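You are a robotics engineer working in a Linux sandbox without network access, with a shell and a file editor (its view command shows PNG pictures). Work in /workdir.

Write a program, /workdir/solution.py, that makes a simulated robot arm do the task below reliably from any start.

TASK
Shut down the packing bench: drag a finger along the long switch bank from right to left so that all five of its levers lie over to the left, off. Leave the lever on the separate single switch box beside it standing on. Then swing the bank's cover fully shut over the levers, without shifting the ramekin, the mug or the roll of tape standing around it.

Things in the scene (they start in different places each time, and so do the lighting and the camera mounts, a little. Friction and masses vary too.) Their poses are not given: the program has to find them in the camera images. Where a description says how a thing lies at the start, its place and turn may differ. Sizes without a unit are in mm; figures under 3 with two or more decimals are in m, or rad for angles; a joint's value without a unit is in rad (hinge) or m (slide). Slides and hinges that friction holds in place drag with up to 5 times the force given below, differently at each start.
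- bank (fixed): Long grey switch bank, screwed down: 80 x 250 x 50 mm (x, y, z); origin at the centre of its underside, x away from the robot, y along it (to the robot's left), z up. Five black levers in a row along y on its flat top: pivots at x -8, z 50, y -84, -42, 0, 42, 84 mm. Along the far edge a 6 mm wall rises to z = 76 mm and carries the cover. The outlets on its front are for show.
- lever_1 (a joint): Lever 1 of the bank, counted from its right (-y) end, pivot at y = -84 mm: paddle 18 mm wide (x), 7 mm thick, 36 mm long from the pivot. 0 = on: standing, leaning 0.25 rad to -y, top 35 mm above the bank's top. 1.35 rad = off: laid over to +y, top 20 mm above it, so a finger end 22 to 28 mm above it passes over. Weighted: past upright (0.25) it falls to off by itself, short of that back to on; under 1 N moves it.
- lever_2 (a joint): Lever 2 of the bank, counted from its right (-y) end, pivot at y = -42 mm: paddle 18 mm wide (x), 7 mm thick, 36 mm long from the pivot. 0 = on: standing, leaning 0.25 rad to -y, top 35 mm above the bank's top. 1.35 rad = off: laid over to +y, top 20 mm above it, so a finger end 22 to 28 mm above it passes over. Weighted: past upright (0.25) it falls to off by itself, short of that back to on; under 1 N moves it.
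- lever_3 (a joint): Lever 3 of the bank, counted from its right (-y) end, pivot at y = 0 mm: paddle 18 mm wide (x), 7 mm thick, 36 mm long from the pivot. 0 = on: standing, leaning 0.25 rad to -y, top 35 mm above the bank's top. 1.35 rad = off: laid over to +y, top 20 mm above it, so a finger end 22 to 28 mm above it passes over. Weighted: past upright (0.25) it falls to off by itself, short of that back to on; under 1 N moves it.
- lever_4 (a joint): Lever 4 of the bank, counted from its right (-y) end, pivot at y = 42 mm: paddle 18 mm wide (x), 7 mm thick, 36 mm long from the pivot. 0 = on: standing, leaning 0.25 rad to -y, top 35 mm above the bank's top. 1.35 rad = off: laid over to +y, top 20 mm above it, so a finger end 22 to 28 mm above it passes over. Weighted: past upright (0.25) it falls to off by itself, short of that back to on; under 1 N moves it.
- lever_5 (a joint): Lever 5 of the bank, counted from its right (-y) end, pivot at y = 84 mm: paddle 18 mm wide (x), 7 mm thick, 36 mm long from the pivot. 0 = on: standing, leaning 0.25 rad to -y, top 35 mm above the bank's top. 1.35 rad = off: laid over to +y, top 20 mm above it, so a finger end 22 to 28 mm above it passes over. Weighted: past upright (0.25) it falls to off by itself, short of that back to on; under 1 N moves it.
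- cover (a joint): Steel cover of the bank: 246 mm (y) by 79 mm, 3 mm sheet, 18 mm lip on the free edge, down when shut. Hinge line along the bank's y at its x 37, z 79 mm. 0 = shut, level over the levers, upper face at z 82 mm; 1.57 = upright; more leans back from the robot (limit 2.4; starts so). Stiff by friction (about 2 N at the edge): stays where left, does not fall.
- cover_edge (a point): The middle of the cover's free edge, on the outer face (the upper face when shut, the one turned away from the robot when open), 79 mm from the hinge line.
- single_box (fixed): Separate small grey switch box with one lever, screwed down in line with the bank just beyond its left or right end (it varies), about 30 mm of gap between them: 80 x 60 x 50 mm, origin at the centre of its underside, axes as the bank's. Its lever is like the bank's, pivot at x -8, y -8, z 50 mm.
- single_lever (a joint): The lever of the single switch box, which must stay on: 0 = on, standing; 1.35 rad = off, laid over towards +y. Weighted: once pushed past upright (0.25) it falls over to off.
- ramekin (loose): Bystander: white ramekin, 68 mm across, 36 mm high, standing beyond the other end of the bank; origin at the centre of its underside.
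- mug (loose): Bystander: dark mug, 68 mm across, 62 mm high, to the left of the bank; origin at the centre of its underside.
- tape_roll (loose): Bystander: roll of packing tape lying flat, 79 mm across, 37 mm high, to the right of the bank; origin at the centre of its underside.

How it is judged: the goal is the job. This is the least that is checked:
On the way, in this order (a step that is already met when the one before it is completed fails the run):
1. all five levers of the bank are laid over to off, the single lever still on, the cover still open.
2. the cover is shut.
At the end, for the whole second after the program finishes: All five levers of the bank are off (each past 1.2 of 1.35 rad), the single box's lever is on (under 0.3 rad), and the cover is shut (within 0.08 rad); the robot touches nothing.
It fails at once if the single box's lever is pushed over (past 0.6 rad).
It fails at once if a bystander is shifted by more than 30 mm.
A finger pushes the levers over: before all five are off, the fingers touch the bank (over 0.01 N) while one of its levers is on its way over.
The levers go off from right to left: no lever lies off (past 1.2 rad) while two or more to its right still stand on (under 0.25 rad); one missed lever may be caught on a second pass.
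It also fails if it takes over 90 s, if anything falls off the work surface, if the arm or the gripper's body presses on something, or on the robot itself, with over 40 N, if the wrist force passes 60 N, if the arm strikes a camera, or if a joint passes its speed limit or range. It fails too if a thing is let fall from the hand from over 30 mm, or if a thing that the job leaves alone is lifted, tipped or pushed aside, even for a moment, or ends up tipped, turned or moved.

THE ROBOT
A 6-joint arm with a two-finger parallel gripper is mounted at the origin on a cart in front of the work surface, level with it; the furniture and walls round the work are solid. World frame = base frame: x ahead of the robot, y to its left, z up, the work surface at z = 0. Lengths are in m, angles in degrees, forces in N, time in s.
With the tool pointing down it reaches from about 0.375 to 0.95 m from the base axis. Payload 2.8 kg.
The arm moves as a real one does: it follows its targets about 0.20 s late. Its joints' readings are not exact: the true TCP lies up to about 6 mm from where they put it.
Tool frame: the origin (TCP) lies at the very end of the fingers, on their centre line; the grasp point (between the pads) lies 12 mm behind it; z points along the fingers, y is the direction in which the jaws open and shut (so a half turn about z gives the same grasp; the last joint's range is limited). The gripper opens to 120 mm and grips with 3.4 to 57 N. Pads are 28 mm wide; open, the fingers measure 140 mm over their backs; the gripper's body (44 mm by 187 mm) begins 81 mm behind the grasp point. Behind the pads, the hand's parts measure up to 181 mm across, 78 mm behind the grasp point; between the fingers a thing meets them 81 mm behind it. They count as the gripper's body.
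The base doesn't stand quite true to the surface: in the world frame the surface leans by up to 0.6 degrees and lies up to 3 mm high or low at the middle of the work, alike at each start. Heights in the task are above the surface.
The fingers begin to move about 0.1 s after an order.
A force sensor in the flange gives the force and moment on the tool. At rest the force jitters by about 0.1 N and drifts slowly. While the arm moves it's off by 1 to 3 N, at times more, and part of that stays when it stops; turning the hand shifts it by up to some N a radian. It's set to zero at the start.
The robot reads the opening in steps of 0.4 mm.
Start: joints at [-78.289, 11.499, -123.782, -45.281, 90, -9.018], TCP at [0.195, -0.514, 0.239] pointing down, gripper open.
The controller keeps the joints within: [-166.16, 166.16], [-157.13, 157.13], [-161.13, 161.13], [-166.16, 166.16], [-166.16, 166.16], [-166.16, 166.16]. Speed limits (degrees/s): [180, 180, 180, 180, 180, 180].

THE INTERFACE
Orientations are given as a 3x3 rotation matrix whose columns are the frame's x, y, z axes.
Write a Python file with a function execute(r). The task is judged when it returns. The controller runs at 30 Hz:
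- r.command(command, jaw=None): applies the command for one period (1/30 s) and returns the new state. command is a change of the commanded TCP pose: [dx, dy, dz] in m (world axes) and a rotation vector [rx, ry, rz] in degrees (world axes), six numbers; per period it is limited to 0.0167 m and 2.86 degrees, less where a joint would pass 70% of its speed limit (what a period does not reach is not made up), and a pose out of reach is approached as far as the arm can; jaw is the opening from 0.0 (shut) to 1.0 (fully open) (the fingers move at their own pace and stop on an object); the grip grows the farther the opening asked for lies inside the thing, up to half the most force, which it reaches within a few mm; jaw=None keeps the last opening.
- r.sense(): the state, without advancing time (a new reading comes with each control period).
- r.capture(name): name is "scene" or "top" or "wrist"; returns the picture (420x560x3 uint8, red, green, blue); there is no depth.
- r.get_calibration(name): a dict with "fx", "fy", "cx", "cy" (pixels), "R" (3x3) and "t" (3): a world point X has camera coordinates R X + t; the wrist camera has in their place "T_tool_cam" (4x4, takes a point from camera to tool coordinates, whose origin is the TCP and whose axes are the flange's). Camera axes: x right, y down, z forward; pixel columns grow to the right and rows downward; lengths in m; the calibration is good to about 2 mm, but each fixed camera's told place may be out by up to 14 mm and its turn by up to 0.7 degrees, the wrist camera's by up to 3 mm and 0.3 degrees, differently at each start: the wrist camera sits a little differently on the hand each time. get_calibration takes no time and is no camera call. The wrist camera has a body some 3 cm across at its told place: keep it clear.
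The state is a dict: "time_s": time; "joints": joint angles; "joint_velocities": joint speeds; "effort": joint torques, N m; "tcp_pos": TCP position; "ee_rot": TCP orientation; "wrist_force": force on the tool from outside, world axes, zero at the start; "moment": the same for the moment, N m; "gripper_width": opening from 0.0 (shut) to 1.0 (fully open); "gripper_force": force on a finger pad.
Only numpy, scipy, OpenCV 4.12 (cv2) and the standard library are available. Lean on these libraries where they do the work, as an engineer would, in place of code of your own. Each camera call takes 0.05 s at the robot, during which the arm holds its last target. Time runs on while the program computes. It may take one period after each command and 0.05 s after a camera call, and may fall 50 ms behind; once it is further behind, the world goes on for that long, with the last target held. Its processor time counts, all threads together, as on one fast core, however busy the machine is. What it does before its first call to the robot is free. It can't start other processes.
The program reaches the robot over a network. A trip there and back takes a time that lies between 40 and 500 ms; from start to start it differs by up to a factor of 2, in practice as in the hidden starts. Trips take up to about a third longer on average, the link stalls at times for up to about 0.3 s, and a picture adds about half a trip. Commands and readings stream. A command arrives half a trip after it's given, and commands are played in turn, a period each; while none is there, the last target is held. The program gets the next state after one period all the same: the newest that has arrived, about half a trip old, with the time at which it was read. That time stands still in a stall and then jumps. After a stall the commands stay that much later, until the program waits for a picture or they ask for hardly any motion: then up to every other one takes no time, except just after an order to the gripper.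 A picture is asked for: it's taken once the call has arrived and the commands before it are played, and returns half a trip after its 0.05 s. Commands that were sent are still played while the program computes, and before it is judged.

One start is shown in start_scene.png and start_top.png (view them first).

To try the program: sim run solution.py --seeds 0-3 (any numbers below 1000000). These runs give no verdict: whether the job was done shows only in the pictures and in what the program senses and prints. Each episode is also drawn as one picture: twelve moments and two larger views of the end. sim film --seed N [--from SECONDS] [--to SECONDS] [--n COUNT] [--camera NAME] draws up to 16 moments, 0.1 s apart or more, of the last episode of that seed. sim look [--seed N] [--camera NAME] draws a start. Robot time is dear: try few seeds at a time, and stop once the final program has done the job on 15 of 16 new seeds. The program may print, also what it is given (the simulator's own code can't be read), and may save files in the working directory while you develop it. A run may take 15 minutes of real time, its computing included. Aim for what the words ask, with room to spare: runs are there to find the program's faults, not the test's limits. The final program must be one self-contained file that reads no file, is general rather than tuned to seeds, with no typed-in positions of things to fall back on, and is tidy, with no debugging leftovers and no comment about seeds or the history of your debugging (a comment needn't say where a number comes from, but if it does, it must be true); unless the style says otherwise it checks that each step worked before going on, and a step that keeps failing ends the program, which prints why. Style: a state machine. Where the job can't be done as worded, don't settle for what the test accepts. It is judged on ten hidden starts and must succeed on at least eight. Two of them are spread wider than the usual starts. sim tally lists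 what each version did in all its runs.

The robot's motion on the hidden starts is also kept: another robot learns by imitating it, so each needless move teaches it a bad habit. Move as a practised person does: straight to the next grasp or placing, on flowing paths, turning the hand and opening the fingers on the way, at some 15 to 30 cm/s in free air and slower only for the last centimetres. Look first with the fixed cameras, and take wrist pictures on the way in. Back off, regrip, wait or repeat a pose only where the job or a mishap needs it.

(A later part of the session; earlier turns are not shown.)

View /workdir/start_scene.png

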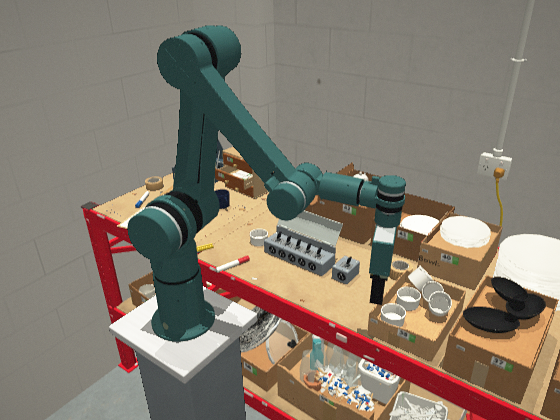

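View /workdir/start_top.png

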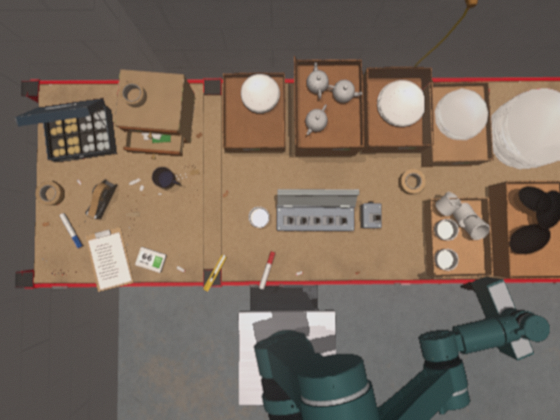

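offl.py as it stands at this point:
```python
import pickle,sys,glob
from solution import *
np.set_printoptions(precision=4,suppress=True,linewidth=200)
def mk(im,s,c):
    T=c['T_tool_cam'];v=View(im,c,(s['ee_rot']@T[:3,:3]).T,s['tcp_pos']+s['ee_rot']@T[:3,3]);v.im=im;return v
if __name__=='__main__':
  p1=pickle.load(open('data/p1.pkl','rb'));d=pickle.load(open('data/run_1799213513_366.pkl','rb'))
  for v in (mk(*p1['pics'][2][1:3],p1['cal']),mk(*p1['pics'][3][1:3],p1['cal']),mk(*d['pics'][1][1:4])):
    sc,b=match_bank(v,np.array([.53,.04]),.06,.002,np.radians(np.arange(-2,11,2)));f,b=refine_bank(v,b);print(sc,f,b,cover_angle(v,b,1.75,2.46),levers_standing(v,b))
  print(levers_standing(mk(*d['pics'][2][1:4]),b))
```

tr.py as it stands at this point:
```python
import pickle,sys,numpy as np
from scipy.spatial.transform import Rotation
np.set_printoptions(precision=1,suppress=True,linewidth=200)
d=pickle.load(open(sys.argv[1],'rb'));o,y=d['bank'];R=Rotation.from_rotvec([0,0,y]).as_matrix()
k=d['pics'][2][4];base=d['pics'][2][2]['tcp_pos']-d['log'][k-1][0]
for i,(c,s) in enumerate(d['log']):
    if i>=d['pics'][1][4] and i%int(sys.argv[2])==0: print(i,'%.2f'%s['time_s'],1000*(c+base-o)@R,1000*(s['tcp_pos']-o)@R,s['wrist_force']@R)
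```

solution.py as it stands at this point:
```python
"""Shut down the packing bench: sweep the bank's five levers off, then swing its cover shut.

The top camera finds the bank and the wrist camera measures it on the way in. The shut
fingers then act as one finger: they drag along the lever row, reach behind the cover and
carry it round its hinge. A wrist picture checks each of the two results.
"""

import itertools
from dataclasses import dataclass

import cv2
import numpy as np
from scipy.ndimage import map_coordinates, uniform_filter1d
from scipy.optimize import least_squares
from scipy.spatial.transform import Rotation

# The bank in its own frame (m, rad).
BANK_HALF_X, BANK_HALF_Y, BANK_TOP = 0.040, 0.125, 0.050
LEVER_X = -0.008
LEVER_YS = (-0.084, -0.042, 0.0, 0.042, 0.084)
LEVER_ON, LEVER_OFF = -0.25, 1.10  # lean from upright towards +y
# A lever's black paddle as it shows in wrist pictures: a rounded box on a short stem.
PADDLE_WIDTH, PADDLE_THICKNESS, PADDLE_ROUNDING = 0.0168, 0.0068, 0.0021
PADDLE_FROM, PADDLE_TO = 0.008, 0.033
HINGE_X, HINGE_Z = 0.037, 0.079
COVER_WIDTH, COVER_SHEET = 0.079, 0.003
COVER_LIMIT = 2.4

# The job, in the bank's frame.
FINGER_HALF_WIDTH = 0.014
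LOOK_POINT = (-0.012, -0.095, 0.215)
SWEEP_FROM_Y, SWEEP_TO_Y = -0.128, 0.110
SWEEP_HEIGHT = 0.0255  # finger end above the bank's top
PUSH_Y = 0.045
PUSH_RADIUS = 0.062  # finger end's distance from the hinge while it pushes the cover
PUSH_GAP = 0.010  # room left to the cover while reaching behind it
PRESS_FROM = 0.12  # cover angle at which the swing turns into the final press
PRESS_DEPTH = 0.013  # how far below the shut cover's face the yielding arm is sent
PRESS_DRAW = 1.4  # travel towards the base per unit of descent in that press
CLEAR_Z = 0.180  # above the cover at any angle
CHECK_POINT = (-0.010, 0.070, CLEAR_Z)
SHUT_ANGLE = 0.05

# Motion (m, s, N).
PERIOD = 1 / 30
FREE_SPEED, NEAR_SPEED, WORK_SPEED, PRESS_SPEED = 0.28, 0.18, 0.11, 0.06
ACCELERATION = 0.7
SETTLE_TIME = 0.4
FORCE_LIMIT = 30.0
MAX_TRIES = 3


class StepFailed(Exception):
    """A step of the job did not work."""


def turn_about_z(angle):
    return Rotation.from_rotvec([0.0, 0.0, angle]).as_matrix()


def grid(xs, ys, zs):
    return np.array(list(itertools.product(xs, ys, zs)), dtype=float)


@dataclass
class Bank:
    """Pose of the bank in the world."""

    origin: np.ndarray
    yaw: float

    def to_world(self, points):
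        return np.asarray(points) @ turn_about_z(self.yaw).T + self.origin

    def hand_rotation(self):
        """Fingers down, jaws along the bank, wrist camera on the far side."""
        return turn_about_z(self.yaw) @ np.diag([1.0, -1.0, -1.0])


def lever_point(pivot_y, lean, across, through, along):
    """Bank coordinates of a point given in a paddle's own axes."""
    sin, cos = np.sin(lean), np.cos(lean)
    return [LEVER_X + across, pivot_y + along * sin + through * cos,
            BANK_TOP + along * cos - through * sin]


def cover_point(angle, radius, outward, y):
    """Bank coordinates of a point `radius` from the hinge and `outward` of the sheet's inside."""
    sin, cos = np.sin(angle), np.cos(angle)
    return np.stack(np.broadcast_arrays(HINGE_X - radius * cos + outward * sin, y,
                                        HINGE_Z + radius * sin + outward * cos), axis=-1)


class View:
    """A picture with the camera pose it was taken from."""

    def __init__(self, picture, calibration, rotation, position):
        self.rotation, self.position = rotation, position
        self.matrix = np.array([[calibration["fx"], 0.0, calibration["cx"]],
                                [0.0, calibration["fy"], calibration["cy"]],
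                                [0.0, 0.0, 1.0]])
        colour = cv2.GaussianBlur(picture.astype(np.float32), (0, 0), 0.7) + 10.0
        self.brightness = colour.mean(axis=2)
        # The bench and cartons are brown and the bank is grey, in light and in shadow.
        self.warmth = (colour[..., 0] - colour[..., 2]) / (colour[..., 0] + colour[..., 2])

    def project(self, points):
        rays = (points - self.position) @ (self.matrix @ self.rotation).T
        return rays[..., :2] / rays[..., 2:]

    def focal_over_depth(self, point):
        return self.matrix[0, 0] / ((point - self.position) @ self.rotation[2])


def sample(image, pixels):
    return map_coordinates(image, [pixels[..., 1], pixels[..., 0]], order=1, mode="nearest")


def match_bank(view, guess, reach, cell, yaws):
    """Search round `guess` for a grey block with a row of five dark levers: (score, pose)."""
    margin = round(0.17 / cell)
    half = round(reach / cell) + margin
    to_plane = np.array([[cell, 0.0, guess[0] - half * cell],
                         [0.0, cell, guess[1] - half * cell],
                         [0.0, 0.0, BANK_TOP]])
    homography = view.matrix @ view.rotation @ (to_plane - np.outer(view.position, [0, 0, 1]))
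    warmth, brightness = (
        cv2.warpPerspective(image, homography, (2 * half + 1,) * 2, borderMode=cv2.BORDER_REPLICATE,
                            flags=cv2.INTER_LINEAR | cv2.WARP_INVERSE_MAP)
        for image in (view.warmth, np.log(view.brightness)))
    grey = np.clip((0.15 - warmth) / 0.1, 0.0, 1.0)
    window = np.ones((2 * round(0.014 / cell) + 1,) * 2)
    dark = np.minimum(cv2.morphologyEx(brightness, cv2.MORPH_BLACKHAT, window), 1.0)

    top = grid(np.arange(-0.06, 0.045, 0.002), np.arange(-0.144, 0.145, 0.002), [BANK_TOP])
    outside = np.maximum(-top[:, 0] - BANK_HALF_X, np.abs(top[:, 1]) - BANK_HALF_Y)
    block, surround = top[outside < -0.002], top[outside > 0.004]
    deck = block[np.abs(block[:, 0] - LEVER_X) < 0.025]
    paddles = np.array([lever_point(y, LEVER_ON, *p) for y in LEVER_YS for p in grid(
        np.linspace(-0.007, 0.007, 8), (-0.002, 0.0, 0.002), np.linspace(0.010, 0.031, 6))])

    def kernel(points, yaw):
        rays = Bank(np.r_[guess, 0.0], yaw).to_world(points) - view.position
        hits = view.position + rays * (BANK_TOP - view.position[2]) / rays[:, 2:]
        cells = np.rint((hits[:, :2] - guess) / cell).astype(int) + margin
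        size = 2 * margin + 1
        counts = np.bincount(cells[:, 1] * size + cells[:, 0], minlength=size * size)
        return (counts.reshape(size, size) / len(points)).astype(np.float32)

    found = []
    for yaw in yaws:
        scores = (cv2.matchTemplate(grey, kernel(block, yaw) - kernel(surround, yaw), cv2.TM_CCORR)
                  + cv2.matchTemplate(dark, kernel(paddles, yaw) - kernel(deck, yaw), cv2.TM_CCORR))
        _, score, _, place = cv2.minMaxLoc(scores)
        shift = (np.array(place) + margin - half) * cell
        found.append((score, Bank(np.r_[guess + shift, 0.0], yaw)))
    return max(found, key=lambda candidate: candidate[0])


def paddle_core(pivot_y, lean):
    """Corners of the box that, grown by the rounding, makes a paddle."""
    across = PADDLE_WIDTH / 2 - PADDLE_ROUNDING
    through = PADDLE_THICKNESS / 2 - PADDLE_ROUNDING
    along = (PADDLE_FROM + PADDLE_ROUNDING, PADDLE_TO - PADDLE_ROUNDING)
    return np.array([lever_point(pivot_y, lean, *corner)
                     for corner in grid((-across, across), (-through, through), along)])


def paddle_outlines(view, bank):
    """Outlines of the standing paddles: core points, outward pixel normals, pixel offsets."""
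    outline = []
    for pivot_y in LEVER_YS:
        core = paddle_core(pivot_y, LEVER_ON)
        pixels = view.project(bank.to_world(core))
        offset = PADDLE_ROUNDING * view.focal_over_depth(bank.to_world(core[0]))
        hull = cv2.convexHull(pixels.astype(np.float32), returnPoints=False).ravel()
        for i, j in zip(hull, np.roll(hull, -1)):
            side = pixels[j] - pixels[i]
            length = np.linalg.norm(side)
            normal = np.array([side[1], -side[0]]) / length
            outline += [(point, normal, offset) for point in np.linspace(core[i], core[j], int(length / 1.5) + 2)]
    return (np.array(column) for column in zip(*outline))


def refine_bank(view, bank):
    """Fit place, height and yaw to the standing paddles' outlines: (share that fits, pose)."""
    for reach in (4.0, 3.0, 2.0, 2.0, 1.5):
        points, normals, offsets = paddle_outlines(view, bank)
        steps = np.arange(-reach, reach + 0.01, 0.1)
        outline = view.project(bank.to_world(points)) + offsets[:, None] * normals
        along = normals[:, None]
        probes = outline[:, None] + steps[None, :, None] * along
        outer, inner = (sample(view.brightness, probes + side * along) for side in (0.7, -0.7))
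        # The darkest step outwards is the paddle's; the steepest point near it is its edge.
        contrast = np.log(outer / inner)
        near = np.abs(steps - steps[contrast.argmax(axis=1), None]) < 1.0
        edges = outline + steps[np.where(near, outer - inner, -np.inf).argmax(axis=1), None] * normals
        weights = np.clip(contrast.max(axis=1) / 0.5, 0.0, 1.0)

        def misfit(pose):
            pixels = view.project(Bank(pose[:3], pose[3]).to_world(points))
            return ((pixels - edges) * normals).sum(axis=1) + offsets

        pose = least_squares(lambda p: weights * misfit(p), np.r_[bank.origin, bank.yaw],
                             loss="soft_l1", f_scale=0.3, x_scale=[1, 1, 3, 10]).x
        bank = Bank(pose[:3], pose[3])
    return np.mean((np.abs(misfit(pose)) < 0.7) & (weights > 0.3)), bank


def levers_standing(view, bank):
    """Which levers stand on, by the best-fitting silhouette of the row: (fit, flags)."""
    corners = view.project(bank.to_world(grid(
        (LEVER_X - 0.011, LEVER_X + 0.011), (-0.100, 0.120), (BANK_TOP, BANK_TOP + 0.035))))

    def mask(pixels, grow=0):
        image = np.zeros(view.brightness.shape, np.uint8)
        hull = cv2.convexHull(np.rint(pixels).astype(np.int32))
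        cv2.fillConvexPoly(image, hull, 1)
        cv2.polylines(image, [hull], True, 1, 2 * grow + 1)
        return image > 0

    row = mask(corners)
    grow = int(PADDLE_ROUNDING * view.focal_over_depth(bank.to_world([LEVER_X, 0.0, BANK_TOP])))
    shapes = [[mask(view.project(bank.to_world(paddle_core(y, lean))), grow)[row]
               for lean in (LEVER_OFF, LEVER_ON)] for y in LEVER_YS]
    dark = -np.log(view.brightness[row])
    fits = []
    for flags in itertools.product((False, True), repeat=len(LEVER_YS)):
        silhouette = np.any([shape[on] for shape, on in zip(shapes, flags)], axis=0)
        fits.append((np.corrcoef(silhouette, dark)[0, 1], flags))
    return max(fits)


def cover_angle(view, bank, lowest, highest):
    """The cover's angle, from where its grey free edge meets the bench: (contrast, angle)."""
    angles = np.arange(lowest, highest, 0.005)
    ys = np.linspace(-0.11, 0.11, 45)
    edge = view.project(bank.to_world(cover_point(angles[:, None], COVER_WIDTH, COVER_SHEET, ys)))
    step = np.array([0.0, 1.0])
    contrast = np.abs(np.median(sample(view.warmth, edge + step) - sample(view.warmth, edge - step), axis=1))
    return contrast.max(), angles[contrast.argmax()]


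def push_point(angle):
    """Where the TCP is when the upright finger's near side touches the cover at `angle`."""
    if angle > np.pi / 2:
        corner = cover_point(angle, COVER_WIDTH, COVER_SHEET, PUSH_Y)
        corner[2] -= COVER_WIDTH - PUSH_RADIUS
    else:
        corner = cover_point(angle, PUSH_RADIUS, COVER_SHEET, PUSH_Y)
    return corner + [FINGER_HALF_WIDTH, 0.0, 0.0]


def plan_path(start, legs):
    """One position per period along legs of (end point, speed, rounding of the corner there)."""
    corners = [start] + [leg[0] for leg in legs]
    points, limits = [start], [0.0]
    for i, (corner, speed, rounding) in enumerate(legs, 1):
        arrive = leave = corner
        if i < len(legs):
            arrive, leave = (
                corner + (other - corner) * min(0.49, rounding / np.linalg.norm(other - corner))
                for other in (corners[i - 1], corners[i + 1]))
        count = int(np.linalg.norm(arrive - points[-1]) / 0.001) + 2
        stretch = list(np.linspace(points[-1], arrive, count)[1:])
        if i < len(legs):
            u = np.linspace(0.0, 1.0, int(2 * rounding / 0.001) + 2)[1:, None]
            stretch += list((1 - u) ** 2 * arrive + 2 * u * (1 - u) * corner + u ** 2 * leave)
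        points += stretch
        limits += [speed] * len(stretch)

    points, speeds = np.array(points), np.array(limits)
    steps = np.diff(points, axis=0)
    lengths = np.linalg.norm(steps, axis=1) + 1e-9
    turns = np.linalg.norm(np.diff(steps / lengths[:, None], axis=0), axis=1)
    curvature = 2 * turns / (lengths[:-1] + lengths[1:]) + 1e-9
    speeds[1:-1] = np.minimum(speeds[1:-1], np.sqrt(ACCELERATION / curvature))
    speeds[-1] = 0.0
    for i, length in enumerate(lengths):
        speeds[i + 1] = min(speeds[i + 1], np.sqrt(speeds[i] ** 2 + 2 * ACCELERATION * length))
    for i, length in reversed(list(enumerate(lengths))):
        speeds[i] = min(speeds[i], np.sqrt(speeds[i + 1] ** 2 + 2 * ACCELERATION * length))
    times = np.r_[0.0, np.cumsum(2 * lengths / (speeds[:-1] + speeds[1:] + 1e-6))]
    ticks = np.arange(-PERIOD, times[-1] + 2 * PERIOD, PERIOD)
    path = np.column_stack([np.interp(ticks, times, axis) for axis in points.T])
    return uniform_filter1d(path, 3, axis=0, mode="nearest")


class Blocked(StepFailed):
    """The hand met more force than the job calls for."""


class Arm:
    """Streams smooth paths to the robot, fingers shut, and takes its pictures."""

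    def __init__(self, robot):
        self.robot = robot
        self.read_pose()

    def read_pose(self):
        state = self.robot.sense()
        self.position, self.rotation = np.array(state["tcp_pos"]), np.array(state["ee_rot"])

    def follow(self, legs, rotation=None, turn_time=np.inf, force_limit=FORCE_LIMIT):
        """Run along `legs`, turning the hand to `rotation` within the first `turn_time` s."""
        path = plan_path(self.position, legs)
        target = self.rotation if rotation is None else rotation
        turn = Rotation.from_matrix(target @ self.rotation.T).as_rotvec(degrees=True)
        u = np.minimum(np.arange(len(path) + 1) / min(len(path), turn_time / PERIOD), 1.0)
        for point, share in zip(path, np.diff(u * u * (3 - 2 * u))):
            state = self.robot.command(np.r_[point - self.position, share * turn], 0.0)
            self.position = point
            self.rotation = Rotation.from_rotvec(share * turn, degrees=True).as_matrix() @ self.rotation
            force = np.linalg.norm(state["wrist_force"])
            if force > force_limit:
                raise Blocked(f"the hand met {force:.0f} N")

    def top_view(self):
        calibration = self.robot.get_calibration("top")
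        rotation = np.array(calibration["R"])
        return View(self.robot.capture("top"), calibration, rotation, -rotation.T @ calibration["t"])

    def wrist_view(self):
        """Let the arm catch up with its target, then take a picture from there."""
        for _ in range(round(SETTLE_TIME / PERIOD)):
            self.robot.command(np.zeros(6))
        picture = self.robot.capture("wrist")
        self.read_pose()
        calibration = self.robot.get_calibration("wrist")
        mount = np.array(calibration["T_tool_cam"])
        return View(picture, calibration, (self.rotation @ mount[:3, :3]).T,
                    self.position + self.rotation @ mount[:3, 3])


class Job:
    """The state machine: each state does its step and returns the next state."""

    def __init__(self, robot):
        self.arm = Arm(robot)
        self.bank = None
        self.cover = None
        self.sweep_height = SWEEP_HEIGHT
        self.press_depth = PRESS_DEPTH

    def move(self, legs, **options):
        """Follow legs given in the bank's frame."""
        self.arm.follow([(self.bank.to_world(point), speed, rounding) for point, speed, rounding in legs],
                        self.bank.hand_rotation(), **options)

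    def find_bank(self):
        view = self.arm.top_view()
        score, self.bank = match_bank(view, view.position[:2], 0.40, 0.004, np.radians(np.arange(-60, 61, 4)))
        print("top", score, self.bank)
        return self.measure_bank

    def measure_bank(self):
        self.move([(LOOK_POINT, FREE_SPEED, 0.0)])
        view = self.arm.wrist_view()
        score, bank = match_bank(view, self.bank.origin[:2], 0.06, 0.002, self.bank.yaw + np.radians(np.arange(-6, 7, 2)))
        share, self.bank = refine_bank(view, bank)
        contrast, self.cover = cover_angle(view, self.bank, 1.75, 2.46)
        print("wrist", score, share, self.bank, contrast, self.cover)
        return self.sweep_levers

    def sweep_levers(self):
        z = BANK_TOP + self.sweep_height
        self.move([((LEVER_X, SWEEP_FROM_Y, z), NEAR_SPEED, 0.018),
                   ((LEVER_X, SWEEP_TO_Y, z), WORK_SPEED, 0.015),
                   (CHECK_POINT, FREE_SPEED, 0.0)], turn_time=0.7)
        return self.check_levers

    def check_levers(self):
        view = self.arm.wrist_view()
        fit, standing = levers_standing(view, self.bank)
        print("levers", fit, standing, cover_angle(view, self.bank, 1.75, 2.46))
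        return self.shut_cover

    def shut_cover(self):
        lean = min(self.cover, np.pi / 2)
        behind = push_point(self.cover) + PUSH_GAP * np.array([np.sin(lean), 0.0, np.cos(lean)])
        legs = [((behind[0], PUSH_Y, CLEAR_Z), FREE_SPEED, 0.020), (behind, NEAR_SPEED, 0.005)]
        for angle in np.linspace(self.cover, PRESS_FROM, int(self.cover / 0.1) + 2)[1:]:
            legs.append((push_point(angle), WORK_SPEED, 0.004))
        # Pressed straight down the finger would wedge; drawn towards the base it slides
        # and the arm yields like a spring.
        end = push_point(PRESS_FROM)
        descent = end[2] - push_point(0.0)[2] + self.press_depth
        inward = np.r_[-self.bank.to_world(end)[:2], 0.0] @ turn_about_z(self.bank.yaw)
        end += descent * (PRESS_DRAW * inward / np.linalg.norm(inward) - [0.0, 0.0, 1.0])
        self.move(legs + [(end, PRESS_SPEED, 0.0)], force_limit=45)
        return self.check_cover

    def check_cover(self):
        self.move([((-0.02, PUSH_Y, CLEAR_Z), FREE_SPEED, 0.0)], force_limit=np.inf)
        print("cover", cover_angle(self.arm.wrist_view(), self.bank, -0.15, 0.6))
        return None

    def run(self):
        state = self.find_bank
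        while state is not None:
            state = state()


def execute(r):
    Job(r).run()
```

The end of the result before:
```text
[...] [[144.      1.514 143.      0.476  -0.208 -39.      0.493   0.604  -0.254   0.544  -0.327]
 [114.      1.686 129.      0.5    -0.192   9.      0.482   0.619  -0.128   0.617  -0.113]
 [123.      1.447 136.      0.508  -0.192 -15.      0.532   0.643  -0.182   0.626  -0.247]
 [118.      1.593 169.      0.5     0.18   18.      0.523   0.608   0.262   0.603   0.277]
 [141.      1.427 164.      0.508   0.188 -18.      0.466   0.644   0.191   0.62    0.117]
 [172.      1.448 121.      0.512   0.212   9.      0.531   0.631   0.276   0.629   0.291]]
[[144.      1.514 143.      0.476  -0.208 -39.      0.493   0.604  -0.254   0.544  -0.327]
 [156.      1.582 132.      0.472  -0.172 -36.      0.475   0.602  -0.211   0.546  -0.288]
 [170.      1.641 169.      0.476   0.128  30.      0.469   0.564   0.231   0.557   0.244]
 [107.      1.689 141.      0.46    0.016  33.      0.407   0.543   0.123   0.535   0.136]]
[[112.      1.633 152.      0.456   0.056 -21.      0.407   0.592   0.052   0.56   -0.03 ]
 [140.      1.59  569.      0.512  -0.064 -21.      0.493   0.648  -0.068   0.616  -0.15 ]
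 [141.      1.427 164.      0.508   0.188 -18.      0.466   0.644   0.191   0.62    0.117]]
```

```bash
cd /workdir; cat > an6.py <<'E'
from offl import *
for f in sorted(glob.glob('data/run_*.pkl')):
    d=pickle.load(open(f,'rb'))
    if len(d['pics'])<4: continue
    v=mk(*d['pics'][-1][1:4]);b=Bank(*d['bank']);A=np.arange(-.15,1.0,.005);o=[]
    for y in (-.123,.123):
        e=v.project(b.to_world(cover_point(A[:,None],np.linspace(.045,.076,16),.003,y)));st=np.array([1.,0])
        for im in (np.log(v.brightness),v.warmth):
            c=np.abs(np.median(sample(im,e+st)-sample(im,e-st),axis=1));o.append((A[c.argmax()],c.max()))
    print(f,np.round(o,3).tolist())
# best score away from the bank
c=pickle.load(open('data/p0.pkl','rb'))['top'][1]
for s in (100,110,123,141,183):
    im=cv2.imread(f'tops/{s}.png')[...,::-1].copy();Y=np.radians(np.arange(-60,61,4))
    v=View(im,c,c['R'],-c['R'].T@c['t']);sc,b=match_bank(v,v.position[:2],.4,.004,Y)
    cv2.fillConvexPoly(im,v.project(b.to_world([[-.05,-.135,.05],[.11,-.135,.05],[.11,.135,.05],[-.05,.135,.05]])).astype(np.int32),(190,155,115))
    print(s,sc,match_bank(View(im,c,c['R'],-c['R'].T@c['t']),v.position[:2],.4,.004,Y))
E
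python3 an6.py
```

```text
data/run_1799213706_503.pkl [[-0.015, 0.157], [-0.01, 0.123], [-0.02, 0.368], [-0.005, 0.126]]
data/run_1799213720_700.pkl [[-0.015, 0.374], [-0.005, 0.134], [-0.02, 0.364], [-0.015, 0.13]]
data/run_1799213721_1805.pkl [[-0.01, 0.529], [-0.01, 0.075], [-0.03, 0.208], [-0.02, 0.126]]
100 1.498946189880371 (0.5756230354309082, Bank(origin=array([ 0.7351, -0.3874,  0.    ]), yaw=np.float64(-0.3490658503988659)))
110 1.574804663658142 (0.560662031173706, Bank(origin=array([ 0.6951, -0.3754,  0.    ]), yaw=np.float64(-1.0471975511965976)))
123 1.44622802734375 (0.5617733001708984, Bank(origin=array([ 0.7511, -0.3754,  0.    ]), yaw=np.float64(-0.767944870877505)))
141 1.4502860307693481 (0.5733555555343628, Bank(origin=array([ 0.7351, -0.3114,  0.    ]), yaw=np.float64(0.06981317007977318)))
183 1.2407705783843994 (0.5860113501548767, Bank(origin=array([ 0.7551, -0.3514,  0.    ]), yaw=np.float64(0.06981317007977318)))
```

```bash
cd /workdir; python3 - <<'E'
s=open('solution.py').read()
def rep(a,b):
    global s
    assert s.count(a)==1,a
    s=s.replace(a,b)
def between(a,b,new):
    global s
    i=s.index(a);j=s.index(b,i) if b else len(s);s=s[:i]+new+s[j:]
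rep('import itertools\n','import itertools\nfrom collections import Counter\n')
between('COVER_WIDTH, COVER_SHEET =','def turn_about_z','''COVER_WIDTH, COVER_HALF_Y, COVER_SHEET = 0.079, 0.123, 0.003

# The job, in the bank's frame.
FINGER_HALF_WIDTH = 0.014
LOOK_POINT = (-0.012, -0.095, 0.215)
CLEAR_Z = 0.180  # above the cover at any angle
SWEEP_FROM_Y, SWEEP_TO_Y = -0.128, 0.110
SWEEP_HEIGHT = 0.025  # finger end above the bank's top
PUSH_RADIUS = 0.062  # finger end's distance from the hinge while it pushes the cover
PUSH_GAP = 0.010  # room left to the cover while reaching behind it
PRESS_FROM = 0.12  # cover angle at which the swing turns into the final press
PRESS_DEPTH = 0.010  # how far below the shut cover's face the yielding arm is sent
PRESS_DRAW = 1.5  # travel towards the base per unit of descent in that press
RETRY_STEP = 0.002  # change of sweep height or press depth after a miss

# What a picture has to show.
MIN_MATCH, MIN_OUTLINE_SHARE, MIN_ROW_FIT, MIN_EDGE_CONTRAST = 0.95, 0.7, 0.5, 0.05
MAX_SURFACE_OFFSET = 0.015
SHUT_ANGLE = 0.03

# Motion (m, s, degrees, N).
PERIOD = 1 / 30
FREE_SPEED, NEAR_SPEED, WORK_SPEED, PRESS_SPEED = 0.28, 0.18, 0.11, 0.06
ACCELERATION = 0.7
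TURN_SPEED = 50.0
SETTLE_TIME = 0.4
FORCE_LIMIT, COVER_FORCE_LIMIT = 20.0, 40.0
MAX_TRIES = 3


class JobFailed(Exception):
    """A step keeps failing."""


class Blocked(Exception):
    """The hand met more force than the step calls for."""


''')
rep('''class Blocked(StepFailed):
    """The hand met more force than the job calls for."""


''','')
rep("# The darkest step outwards is the paddle's; the steepest point near it is its edge.","# The black paddle makes the largest ratio; its edge is the steepest point near there.")
between('def cover_angle','def plan_path','''def step_across(image, line, direction):
    """Size of the step in `image` across each candidate line of pixels."""
    return np.abs(np.median(sample(image, line + direction) - sample(image, line - direction), axis=1))


def cover_angle_by_edge(view, bank, lowest, highest):
    """The cover's angle from where its free edge meets the bench: (contrast, angle)."""
    angles = np.arange(lowest, highest, 0.005)
    edge = cover_point(angles[:, None], COVER_WIDTH, COVER_SHEET, np.linspace(-0.11, 0.11, 45))
    contrast = step_across(view.warmth, view.project(bank.to_world(edge)), (0.0, 1.0))
    return contrast.max(), angles[contrast.argmax()]


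def cover_angle_by_ends(view, bank):
    """The angle of a nearly shut cover from its two ends, which look wider apart as it lifts."""
    angles = np.arange(-0.1, 0.9, 0.005)
    contrast = np.zeros(len(angles))
    for y in (-COVER_HALF_Y, COVER_HALF_Y):
        end = cover_point(angles[:, None], np.linspace(0.045, 0.076, 16), COVER_SHEET, y)
        line = view.project(bank.to_world(end))
        contrast += step_across(view.warmth, line, (1.0, 0.0))
        contrast += 0.2 * step_across(np.log(view.brightness), line, (1.0, 0.0))
    return angles[contrast.argmax()]


def push_point(angle, y):
    """Where the TCP is when the upright finger's near side touches the cover at `angle`."""
    if angle > np.pi / 2:
        corner = cover_point(angle, COVER_WIDTH, COVER_SHEET, y)
        corner[2] -= COVER_WIDTH - PUSH_RADIUS
    else:
        corner = cover_point(angle, PUSH_RADIUS, COVER_SHEET, y)
    return corner + [FINGER_HALF_WIDTH, 0.0, 0.0]


''')
rep('def plan_path(start, legs):','def plan_path(start, legs, min_time):')
rep('''    ticks = np.arange''','''    times *= max(1.0, min_time / times[-1])
    ticks = np.arange''')
rep('''        path = plan_path(self.position, legs)
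''','')
rep('''        u = np.minimum(np.arange(len(path) + 1)''','''        path = plan_path(self.position, legs, np.linalg.norm(turn) / TURN_SPEED)
        u = np.minimum(np.arange(len(path) + 1)''')
rep('''    def top_view(self):''','''    def lift(self, height):
        """Rise straight out of a contact."""
        self.follow([(self.position + [0.0, 0.0, height], NEAR_SPEED, 0.0)], force_limit=np.inf)

    def top_view(self):''')
between('class Job:',None,'''class Job:
    """The state machine: each state does its step and returns the next state."""

    def __init__(self, robot):
        self.arm = Arm(robot)
        self.failures = Counter()
        self.bank = None
        self.cover = None
        self.sweep_height = SWEEP_HEIGHT
        self.sweep_blocked = False
        self.press_depth = PRESS_DEPTH

    def run(self):
        state = self.find_bank
        while state is not None:
            state = state()

    def retry(self, state, reason):
        """Go to `state` once more, unless it has had its tries."""
        self.failures[state.__name__] += 1
        if self.failures[state.__name__] >= MAX_TRIES:
            raise JobFailed(f"{state.__name__} failed {MAX_TRIES} times: {reason}")
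        print(f"{state.__name__} again: {reason}")
        return state

    def move(self, legs, **options):
        """Follow legs given in the bank's frame."""
        legs = [(self.bank.to_world(point), speed, rounding) for point, speed, rounding in legs]
        self.arm.follow(legs, self.bank.hand_rotation(), **options)

    @property
    def push_y(self):
        """Where along the cover to push: towards the end with more room behind it."""
        return np.clip(0.03 + 0.2 * self.bank.yaw, -0.05, 0.06)

    def find_bank(self):
        view = self.arm.top_view()
        yaws = np.radians(np.arange(-60, 61, 4))
        score, bank = match_bank(view, view.position[:2], 0.40, 0.004, yaws)
        if score < MIN_MATCH:
            return self.retry(self.find_bank, f"no bank in the top picture (match {score:.2f})")
        self.bank = bank
        return self.measure_bank

    def measure_bank(self):
        self.move([(LOOK_POINT, FREE_SPEED, 0.0)])
        view = self.arm.wrist_view()
        yaws = self.bank.yaw + np.radians(np.arange(-6, 7, 2))
        score, bank = match_bank(view, self.bank.origin[:2], 0.06, 0.002, yaws)
        if score < MIN_MATCH:
            return self.retry(self.measure_bank, f"no bank in the wrist picture (match {score:.2f})")
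        self.bank = bank
        share, bank = refine_bank(view, bank)
        if share < MIN_OUTLINE_SHARE or abs(bank.origin[2]) > MAX_SURFACE_OFFSET:
            return self.retry(self.measure_bank, f"the levers' outlines do not fit ({share:.0%})")
        self.bank = bank
        contrast, self.cover = cover_angle_by_edge(view, bank, 1.75, 2.46)
        if contrast < MIN_EDGE_CONTRAST:
            return self.retry(self.measure_bank, "the open cover's edge does not show")
        print(f"bank at {bank.origin.round(4)} m, turned {np.degrees(bank.yaw):.1f} degrees, "
              f"cover at {self.cover:.2f} rad")
        return self.sweep_levers

    def sweep_levers(self):
        z = BANK_TOP + self.sweep_height
        self.sweep_blocked = False
        try:
            self.move([((LEVER_X, SWEEP_FROM_Y, z + 0.05), FREE_SPEED, 0.025),
                       ((LEVER_X, SWEEP_FROM_Y, z), NEAR_SPEED, 0.018),
                       ((LEVER_X, SWEEP_TO_Y, z), WORK_SPEED, 0.015),
                       (self.lever_viewpoint(), FREE_SPEED, 0.0)], turn_time=0.7)
        except Blocked as reason:
            print(f"sweep stopped: {reason}")
            self.sweep_blocked = True
            self.arm.lift(0.04)
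            self.move([(self.lever_viewpoint(), FREE_SPEED, 0.0)], force_limit=np.inf)
        return self.check_levers

    def lever_viewpoint(self):
        """A view of the whole row, on the way from the sweep's end to behind the cover."""
        return LEVER_X, (SWEEP_TO_Y + self.push_y) / 2, CLEAR_Z

    def check_levers(self):
        fit, standing = levers_standing(self.arm.wrist_view(), self.bank)
        if fit < MIN_ROW_FIT:
            return self.retry(self.check_levers, f"the levers cannot be made out (fit {fit:.2f})")
        if any(standing):
            self.sweep_height += RETRY_STEP if self.sweep_blocked else -RETRY_STEP
            return self.retry(self.sweep_levers, f"levers {np.flatnonzero(standing) + 1} are still on")
        print("all five levers are off")
        return self.shut_cover

    def shut_cover(self):
        y = self.push_y
        lean = min(self.cover, np.pi / 2)
        behind = push_point(self.cover, y) + PUSH_GAP * np.array([np.sin(lean), 0.0, np.cos(lean)])
        legs = [((behind[0], y, CLEAR_Z), FREE_SPEED, 0.020), (behind, NEAR_SPEED, 0.005)]
        angles = np.linspace(self.cover, PRESS_FROM, int(self.cover / 0.1) + 2)[1:]
        legs += [(push_point(angle, y), WORK_SPEED, 0.004) for angle in angles]

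        # Pressed straight down the finger would wedge; drawn towards the base as it goes
        # down it makes the arm yield like a spring.
        end = push_point(PRESS_FROM, y)
        descent = end[2] - push_point(0.0, y)[2] + self.press_depth
        inward = np.r_[-self.bank.to_world(end)[:2], 0.0] @ turn_about_z(self.bank.yaw)
        end += descent * (PRESS_DRAW * inward / np.linalg.norm(inward) - [0.0, 0.0, 1.0])
        try:
            self.move(legs + [(end, PRESS_SPEED, 0.0)], force_limit=COVER_FORCE_LIMIT)
        except Blocked as reason:
            print(f"swing stopped: {reason}")
            self.arm.lift(0.05)
        return self.check_cover

    def check_cover(self):
        self.move([((-0.02, self.push_y / 2, CLEAR_Z), FREE_SPEED, 0.0)], force_limit=np.inf)
        view = self.arm.wrist_view()
        contrast, _ = cover_angle_by_edge(view, self.bank, -0.15, 0.40)
        if contrast < MIN_EDGE_CONTRAST:
            return self.retry(self.shut_cover, "the cover does not lie over the levers")
        angle = cover_angle_by_ends(view, self.bank)
        if angle > SHUT_ANGLE:
            self.cover = angle + PRESS_FROM
            self.press_depth += RETRY_STEP
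            return self.retry(self.shut_cover, f"the cover is still {angle:.2f} rad open")
        print(f"the cover is shut ({angle:.3f} rad)")
        return None


def execute(r):
    try:
        Job(r).run()
    except (JobFailed, Blocked) as reason:
        print(f"stopped: {reason}")
''')
open('solution.py','w').write(s)
E
cat solution.py wrap.py > dev.py; for s in 2 183 149 144 107; do sim run dev.py --seeds $s; done
```

```text
seed 2: ran (15.64 s, 0.17 s of it while the program computed)
  peaks (forces smoothed over 0.04 s; joint_speed as a share of its limit): {'wrist_N': 19.21, 'joint_speed': 0.26}
  printed:
    bank at [ 0.5177  0.0356 -0.0015] m, turned 4.4 degrees, cover at 1.99 rad
    all five levers are off
    the cover is shut (-0.040 rad)
    data/run_1799214088_355.pkl
    sweep z 23.0..26.1 F 3.0 | press zmin 83.1 F 19.8 | j3 -139.0
seed 2 drawn, picture: /workdir/pics/film_7_2.png
1 run
seed 183: ran (16.25 s, 0.16 s of it while the program computed)
  peaks (forces smoothed over 0.04 s; joint_speed as a share of its limit): {'wrist_N': 13.01, 'joint_speed': 0.22}
  printed:
    bank at [ 0.5907  0.1305 -0.0016] m, turned 1.2 degrees, cover at 2.13 rad
    all five levers are off
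    the cover is shut (-0.020 rad)
    data/run_1799214102_1305.pkl
    sweep z 23.9..25.8 F 3.0 | press zmin 82.0 F 13.9 | j3 -137.2
seed 183 drawn, picture: /workdir/pics/film_8_183.png
1 run
seed 149: ran (14.57 s, 0.17 s of it while the program computed)
  peaks (forces smoothed over 0.04 s; joint_speed as a share of its limit): {'wrist_N': 14.7, 'joint_speed': 0.24}
  printed:
    bank at [ 0.5298 -0.154   0.0011] m, turned -4.7 degrees, cover at 2.15 rad
    all five levers are off
    the cover is shut (-0.020 rad)
    data/run_1799214117_1539.pkl
    sweep z 21.4..24.6 F 4.6 | press zmin 80.5 F 16.6 | j3 -134.4
seed 149 drawn, picture: /workdir/pics/film_9_149.png
1 run
seed 144: ran (14.42 s, 0.16 s of it while the program computed)
  peaks (forces smoothed over 0.04 s; joint_speed as a share of its limit): {'wrist_N': 28.54, 'joint_speed': 0.28}
  printed:
    bank at [ 0.4762 -0.2076 -0.0057] m, turned -38.7 degrees, cover at 2.04 rad
    all five levers are off
    the cover is shut (-0.015 rad)
    data/run_1799214131_2076.pkl
    sweep z 24.4..26.0 F 3.1 | press zmin 86.6 F 28.7 | j3 -140.7
seed 144 drawn, picture: /workdir/pics/film_10_144.png
1 run
seed 107: ran (15.4 s, 0.09 s of it while the program computed)
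  peaks (forces smoothed over 0.04 s; joint_speed as a share of its limit): {'wrist_N': 31.37, 'joint_speed': 0.37}
  printed:
    bank at [0.4674 0.009  0.0002] m, turned 32.5 degrees, cover at 2.14 rad
    all five levers are off
    the cover is shut (-0.045 rad)
    data/run_1799214154_89.pkl
    sweep z 22.0..25.0 F 4.6 | press zmin 82.3 F 33.5 | j3 -151.7
seed 107 drawn, picture: /workdir/pics/film_11_107.png
1 run
```

```bash
cd /workdir; python3 tr.py data/run_1799214117_1539.pkl 3 | sed -n 5,45p; echo; python3 tr.py data/run_1799214154_89.pkl 3 | sed -n 10,45p
cat > an7.py <<'E'
from offl import *
out=[]
for f in sorted(glob.glob('data/run_*.pkl')):
    d=pickle.load(open(f,'rb'));v=mk(*d['pics'][1][1:4]);b0=Bank(*d['bank'])
    sc,b=match_bank(v,b0.origin[:2],.06,.002,b0.yaw+np.radians(np.arange(-6,7,2)));sh,b=refine_bank(v,b)
    c=d['pics'][1][3];k=d['pics'][1][4]
    print(f,round(sc,2),round(sh,2),b.origin,round(c['fx'],1),c['T_tool_cam'][:3,3],'vel',np.abs(d['pics'][1][2]['joint_velocities']).max().round(2),'dt',round(d['pics'][0][2]['time_s'],2))
    if '2076' in f or '1539' in f:
      big=cv2.resize(v.im,None,fx=4,fy=4,interpolation=cv2.INTER_CUBIC);p,n,o=paddle_outlines(v,b)
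      for u in list(v.project(b.to_world(p))+n*o[:,None])+list(v.project(b.to_world(grid(np.linspace(-.04,.04,9),(-.125,.125),[.05])))): cv2.circle(big,tuple(np.rint(u*4+1.5).astype(int)),1,(255,0,0),-1)
      out.append(big[400:1100,:1800])
cv2.imwrite('m.png',np.vstack(out)[...,::-1])
E
python3 an7.py
```

View /workdir/m.png

```text
84 3.86 [ -12.2 -116.5  165.9] [ -16.5 -103.   220.7] [0.2 1.9 0.2]
87 3.96 [ -10.  -123.   138.9] [ -16.4 -103.   219.9] [-0.4  3.1  0.9]
90 4.09 [  -8.8 -126.6  113.3] [ -16.1 -103.2  212.2] [-0.6  3.2  1.1]
93 4.19 [  -8.6 -127.1   93.8] [ -12.3 -105.4  202.3] [-0.8  3.1  1.5]
96 4.30 [  -8.6 -124.6   81.5] [ -10.2 -109.2  184.3] [-0.9  4.   0.9]
99 4.37 [  -8.6 -117.1   75.4] [  -7.8 -112.9  172.2] [-0.1  2.3  2.9]
102 4.47 [  -8.6 -105.6   73.9] [  -6.9 -117.8  147.3] [-0.5  2.9  1.3]
105 4.55 [ -8.6 -94.6  73.9] [  -6.3 -120.9  126.3] [ 0.1  3.7 -0.1]
108 4.67 [ -8.6 -83.6  73.9] [  -5.9 -122.6  100.1] [-0.3  2.3  0.4]
111 4.74 [ -8.6 -72.6  73.9] [  -5.4 -122.7   90.5] [-1.   2.7  0. ]
114 4.84 [ -8.6 -61.6  73.9] [  -4.9 -121.9   82. ] [0.5 0.7 0.3]
117 4.98 [ -8.6 -50.6  73.9] [  -6.6 -108.1   76.3] [-0.1  2.2  0.5]
120 5.08 [ -8.6 -39.6  73.9] [ -6.8 -98.   75.2] [-0.3  2.7 -0.2]
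123 5.17 [ -8.6 -28.6  73.9] [ -8.  -87.2  73. ] [-0.5  2.4  0.1]
126 5.28 [ -8.6 -17.6  73.9] [ -9.  -73.8  71.4] [-0.9  2.7 -0.9]
129 5.39 [-8.6 -6.6 73.9] [ -8.4 -62.4  72.7] [0.3 2.8 1. ]
132 5.49 [-8.6  4.4 73.9] [ -8.1 -51.5  73.6] [0.6 2.9 0.8]
135 5.55 [-8.6 15.4 73.9] [ -8.1 -45.1  73.9] [0.  3.4 0.2]
138 5.69 [-8.6 26.4 73.9] [ -8.  -29.6  74.3] [-0.4  3.7 -0.3]
141 5.79 [-8.6 37.4 73.9] [ -7.9 -18.7  74.5] [-0.1  2.2  0.4]
144 5.89 [-8.6 48.4 73.9] [-7.9 -7.7 74.5] [-0.2  2.1  0.9]
147 5.92 [-8.6 59.4 73.9] [-8.  -4.  74.5] [-1.3  2.1 -0.1]
150 6.03 [-8.6 70.4 73.9] [-8.   7.  74.5] [-0.   3.3  1. ]
153 6.19 [-8.6 81.4 73.9] [-7.9 25.2 74.6] [-0.5  2.6  1.1]
156 6.28 [-8.6 92.4 73.9] [-7.9 34.5 74.6] [0.2 3.  0.5]
159 6.38 [ -8.6 102.3  75.2] [-8.  45.5 74.5] [-1.   3.2 -0.3]
162 6.50 [ -8.6 106.2  80.2] [-8.  58.1 74.5] [-0.   2.8  0.2]
165 6.55 [ -8.6 103.6  89.7] [-8.  62.8 74.5] [-0.5  1.8  0.3]
168 6.65 [ -8.6  97.  104.1] [-8.  73.2 74.6] [ 0.3  1.7 -0.8]
171 6.78 [ -8.6  87.5 124.8] [-8.1 87.6 74.5] [-0.4  3.3 -0.3]
174 6.83 [ -8.6  77.2 147.3] [-8.1 92.  74.8] [-0.4  2.4  0.3]
177 6.97 [ -8.6  69.4 164.1] [ -6.5 101.7  80.4] [-0.5  3.1 -0.3]
180 7.09 [ -8.6  64.7 174.5] [ -7.6 102.5  89.3] [ 0.5  2.  -0.4]
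183 7.17 [ -8.6  62.8 178.6] [ -8.3 101.4  99.4] [ 0.6  3.5 -1.8]
186 7.27 [ -8.6  62.6 178.9] [-10.2  95.4 114.1] [0.6 3.  0. ]
189 7.38 [ -8.6  62.6 178.9] [-11.5  86.1 134.9] [-0.7  2.3 -0.9]
192 7.42 [ -8.6  62.6 178.9] [-10.8  81.8 145. ] [ 1.   1.5 -0.1]
195 7.42 [ -8.6  62.6 178.9] [-10.8  81.8 145. ] [ 1.   1.5 -0.1]
198 8.18 [ -8.6  62.6 178.9] [ -8.6  62.6 179. ] [-0.4  3.1 -0.5]
201 8.27 [ -6.8  61.9 178.9] [ -8.4  62.4 179.2] [-0.7  2.8 -0.5]
204 8.34 [  0.6  58.7 179. ] [ -8.3  62.4 179.3] [-0.3  2.7 -0.5]

111 4.91 [  -8.5 -119.7   76.8] [ -16.  -113.1  209. ] [2.1 2.8 1. ]
114 4.97 [  -8.5 -108.8   74. ] [ -14.7 -115.   207.4] [3.2 1.9 2.6]
117 5.07 [ -8.5 -97.6  74. ] [ -12.5 -118.6  195.8] [2.  2.1 2. ]
120 5.21 [ -8.5 -86.6  74. ] [  -9.  -124.1  165. ] [2.2 2.1 1.9]
123 5.24 [ -8.5 -75.6  74. ] [  -8.1 -125.4  156.5] [3.1 2.9 1.7]
126 5.28 [ -8.5 -64.6  74. ] [  -7.4 -126.6  145.5] [2.2 1.5 0.6]
129 5.38 [ -8.5 -53.6  74. ] [  -6.3 -128.5  120.4] [3.9 1.5 0. ]
132 5.60 [ -8.5 -42.6  74. ] [  -5.9 -125.5   85.4] [ 2.1  1.8 -0.3]
135 5.70 [ -8.5 -31.6  74. ] [  -5.7 -117.9   78.8] [3.1 0.6 0.1]
138 5.75 [ -8.5 -20.6  74. ] [  -5.9 -112.7   77.3] [2.5 1.4 0.3]
141 5.85 [-8.5 -9.6 74. ] [  -6.4 -101.5   75.5] [3.1 1.9 0.5]
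144 5.99 [-8.5  1.4 74. ] [ -8. -84.  72.] [3.4 1.7 1. ]
147 6.09 [-8.5 12.4 74. ] [ -7.9 -73.2  72.7] [2.2 1.3 0.5]
150 6.14 [-8.5 23.4 74. ] [ -7.7 -67.9  73.3] [2.8 1.8 0.1]
153 6.24 [-8.5 34.4 74. ] [ -7.7 -57.3  74.1] [2.  1.3 1.5]
156 6.41 [-8.5 45.4 74. ] [ -7.6 -39.   74.6] [1.6 1.6 1.1]
159 6.46 [-8.5 56.4 74. ] [ -7.6 -33.5  74.7] [2.3 1.6 0. ]
162 6.56 [-8.5 67.4 74. ] [ -7.6 -22.5  74.8] [2.8 1.6 0.3]
165 6.71 [-8.5 78.4 74. ] [-7.6 -6.1 74.9] [2.7 1.6 0.4]
168 6.78 [-8.5 89.4 74. ] [-7.6  2.2 74.9] [3.  2.  1.2]
171 6.88 [ -8.5 100.2  74.5] [-7.6 13.2 74.9] [2.7 1.5 0.9]
174 7.00 [ -8.5 107.   78.6] [-7.6 25.9 74.9] [2.1 1.5 0.7]
177 7.10 [ -8.5 107.9  87.6] [-7.6 37.  74.9] [ 2.7  2.4 -0. ]
180 7.20 [ -8.5 104.8 101.3] [-7.6 48.  74.8] [ 2.7  2.2 -0.2]
183 7.32 [ -8.5  99.9 121.5] [-7.6 60.9 74.8] [2.1 2.2 0.9]
186 7.42 [ -8.5  94.3 145.1] [-7.5 71.8 75. ] [2.8 0.9 0. ]
189 7.45 [ -8.5  90.  163.1] [-7.5 75.4 75. ] [1.6 1.7 0.1]
192 7.52 [ -8.5  87.4 174.2] [-7.5 82.8 75.1] [2.5 0.7 1.1]
195 7.62 [ -8.5  86.4 178.6] [-8.  93.7 75.1] [ 2.8  2.  -0.3]
198 7.80 [ -8.5  86.3 179. ] [ -6.7 103.6  85.1] [ 2.4  2.1 -0.9]
201 7.90 [ -8.5  86.3 179. ] [ -7.1 104.   95.5] [ 3.   1.7 -0.2]
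204 7.95 [ -8.5  86.3 179. ] [ -8.1 104.8 102.1] [ 3.1  2.9 -0.1]
207 7.98 [ -8.5  86.3 179. ] [ -9.2 105.1 107.1] [2.5 2.8 0.2]
210 8.83 [ -8.5  86.3 179. ] [ -8.4  86.  179.1] [1.9 2.4 0.8]
213 8.93 [ -6.7  85.8 179. ] [ -8.3  85.6 179.4] [2.6 2.2 0.4]
216 8.98 [  1.2  84.  179. ] [ -8.2  85.5 179.5] [2.2 1.9 0.6]
data/run_1799213513_366.pkl 1.54 0.97 [ 0.5178  0.0355 -0.0015] 364.9 [ 0.0768  0.0126 -0.1617] vel 0.3 dt 0.46
data/run_1799213706_503.pkl 1.56 1.0 [0.4581 0.0503 0.    ] 364.9 [ 0.0768  0.0126 -0.1617] vel 0.27 dt 0.3
data/run_1799213720_700.pkl 1.65 0.99 [ 0.5161 -0.0701 -0.0008] 364.9 [ 0.0768  0.0126 -0.1617] vel 0.22 dt 0.42
data/run_1799213721_1805.pkl 1.65 0.95 [0.5098 0.1806 0.001 ] 364.9 [ 0.0768  0.0126 -0.1617] vel 0.46 dt 0.3
data/run_1799214088_355.pkl 1.54 0.98 [ 0.5177  0.0356 -0.0015] 364.9 [ 0.0768  0.0126 -0.1617] vel 0.2 dt 0.46
data/run_1799214102_1305.pkl 1.5 0.98 [ 0.5907  0.1305 -0.0016] 364.9 [ 0.0768  0.0126 -0.1617] vel 1.72 dt 0.57
data/run_1799214117_1539.pkl 1.66 0.92 [ 0.5298 -0.154   0.0011] 364.9 [ 0.0768  0.0126 -0.1617] vel 0.4 dt 0.39
data/run_1799214131_2076.pkl 1.54 0.93 [ 0.4762 -0.2076 -0.0057] 364.9 [ 0.0768  0.0126 -0.1617] vel 0.18 dt 0.38
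data/run_1799214154_89.pkl 1.67 0.95 [0.4674 0.009  0.0002] 364.9 [ 0.0768  0.0126 -0.1617] vel 0.31 dt 0.41
```

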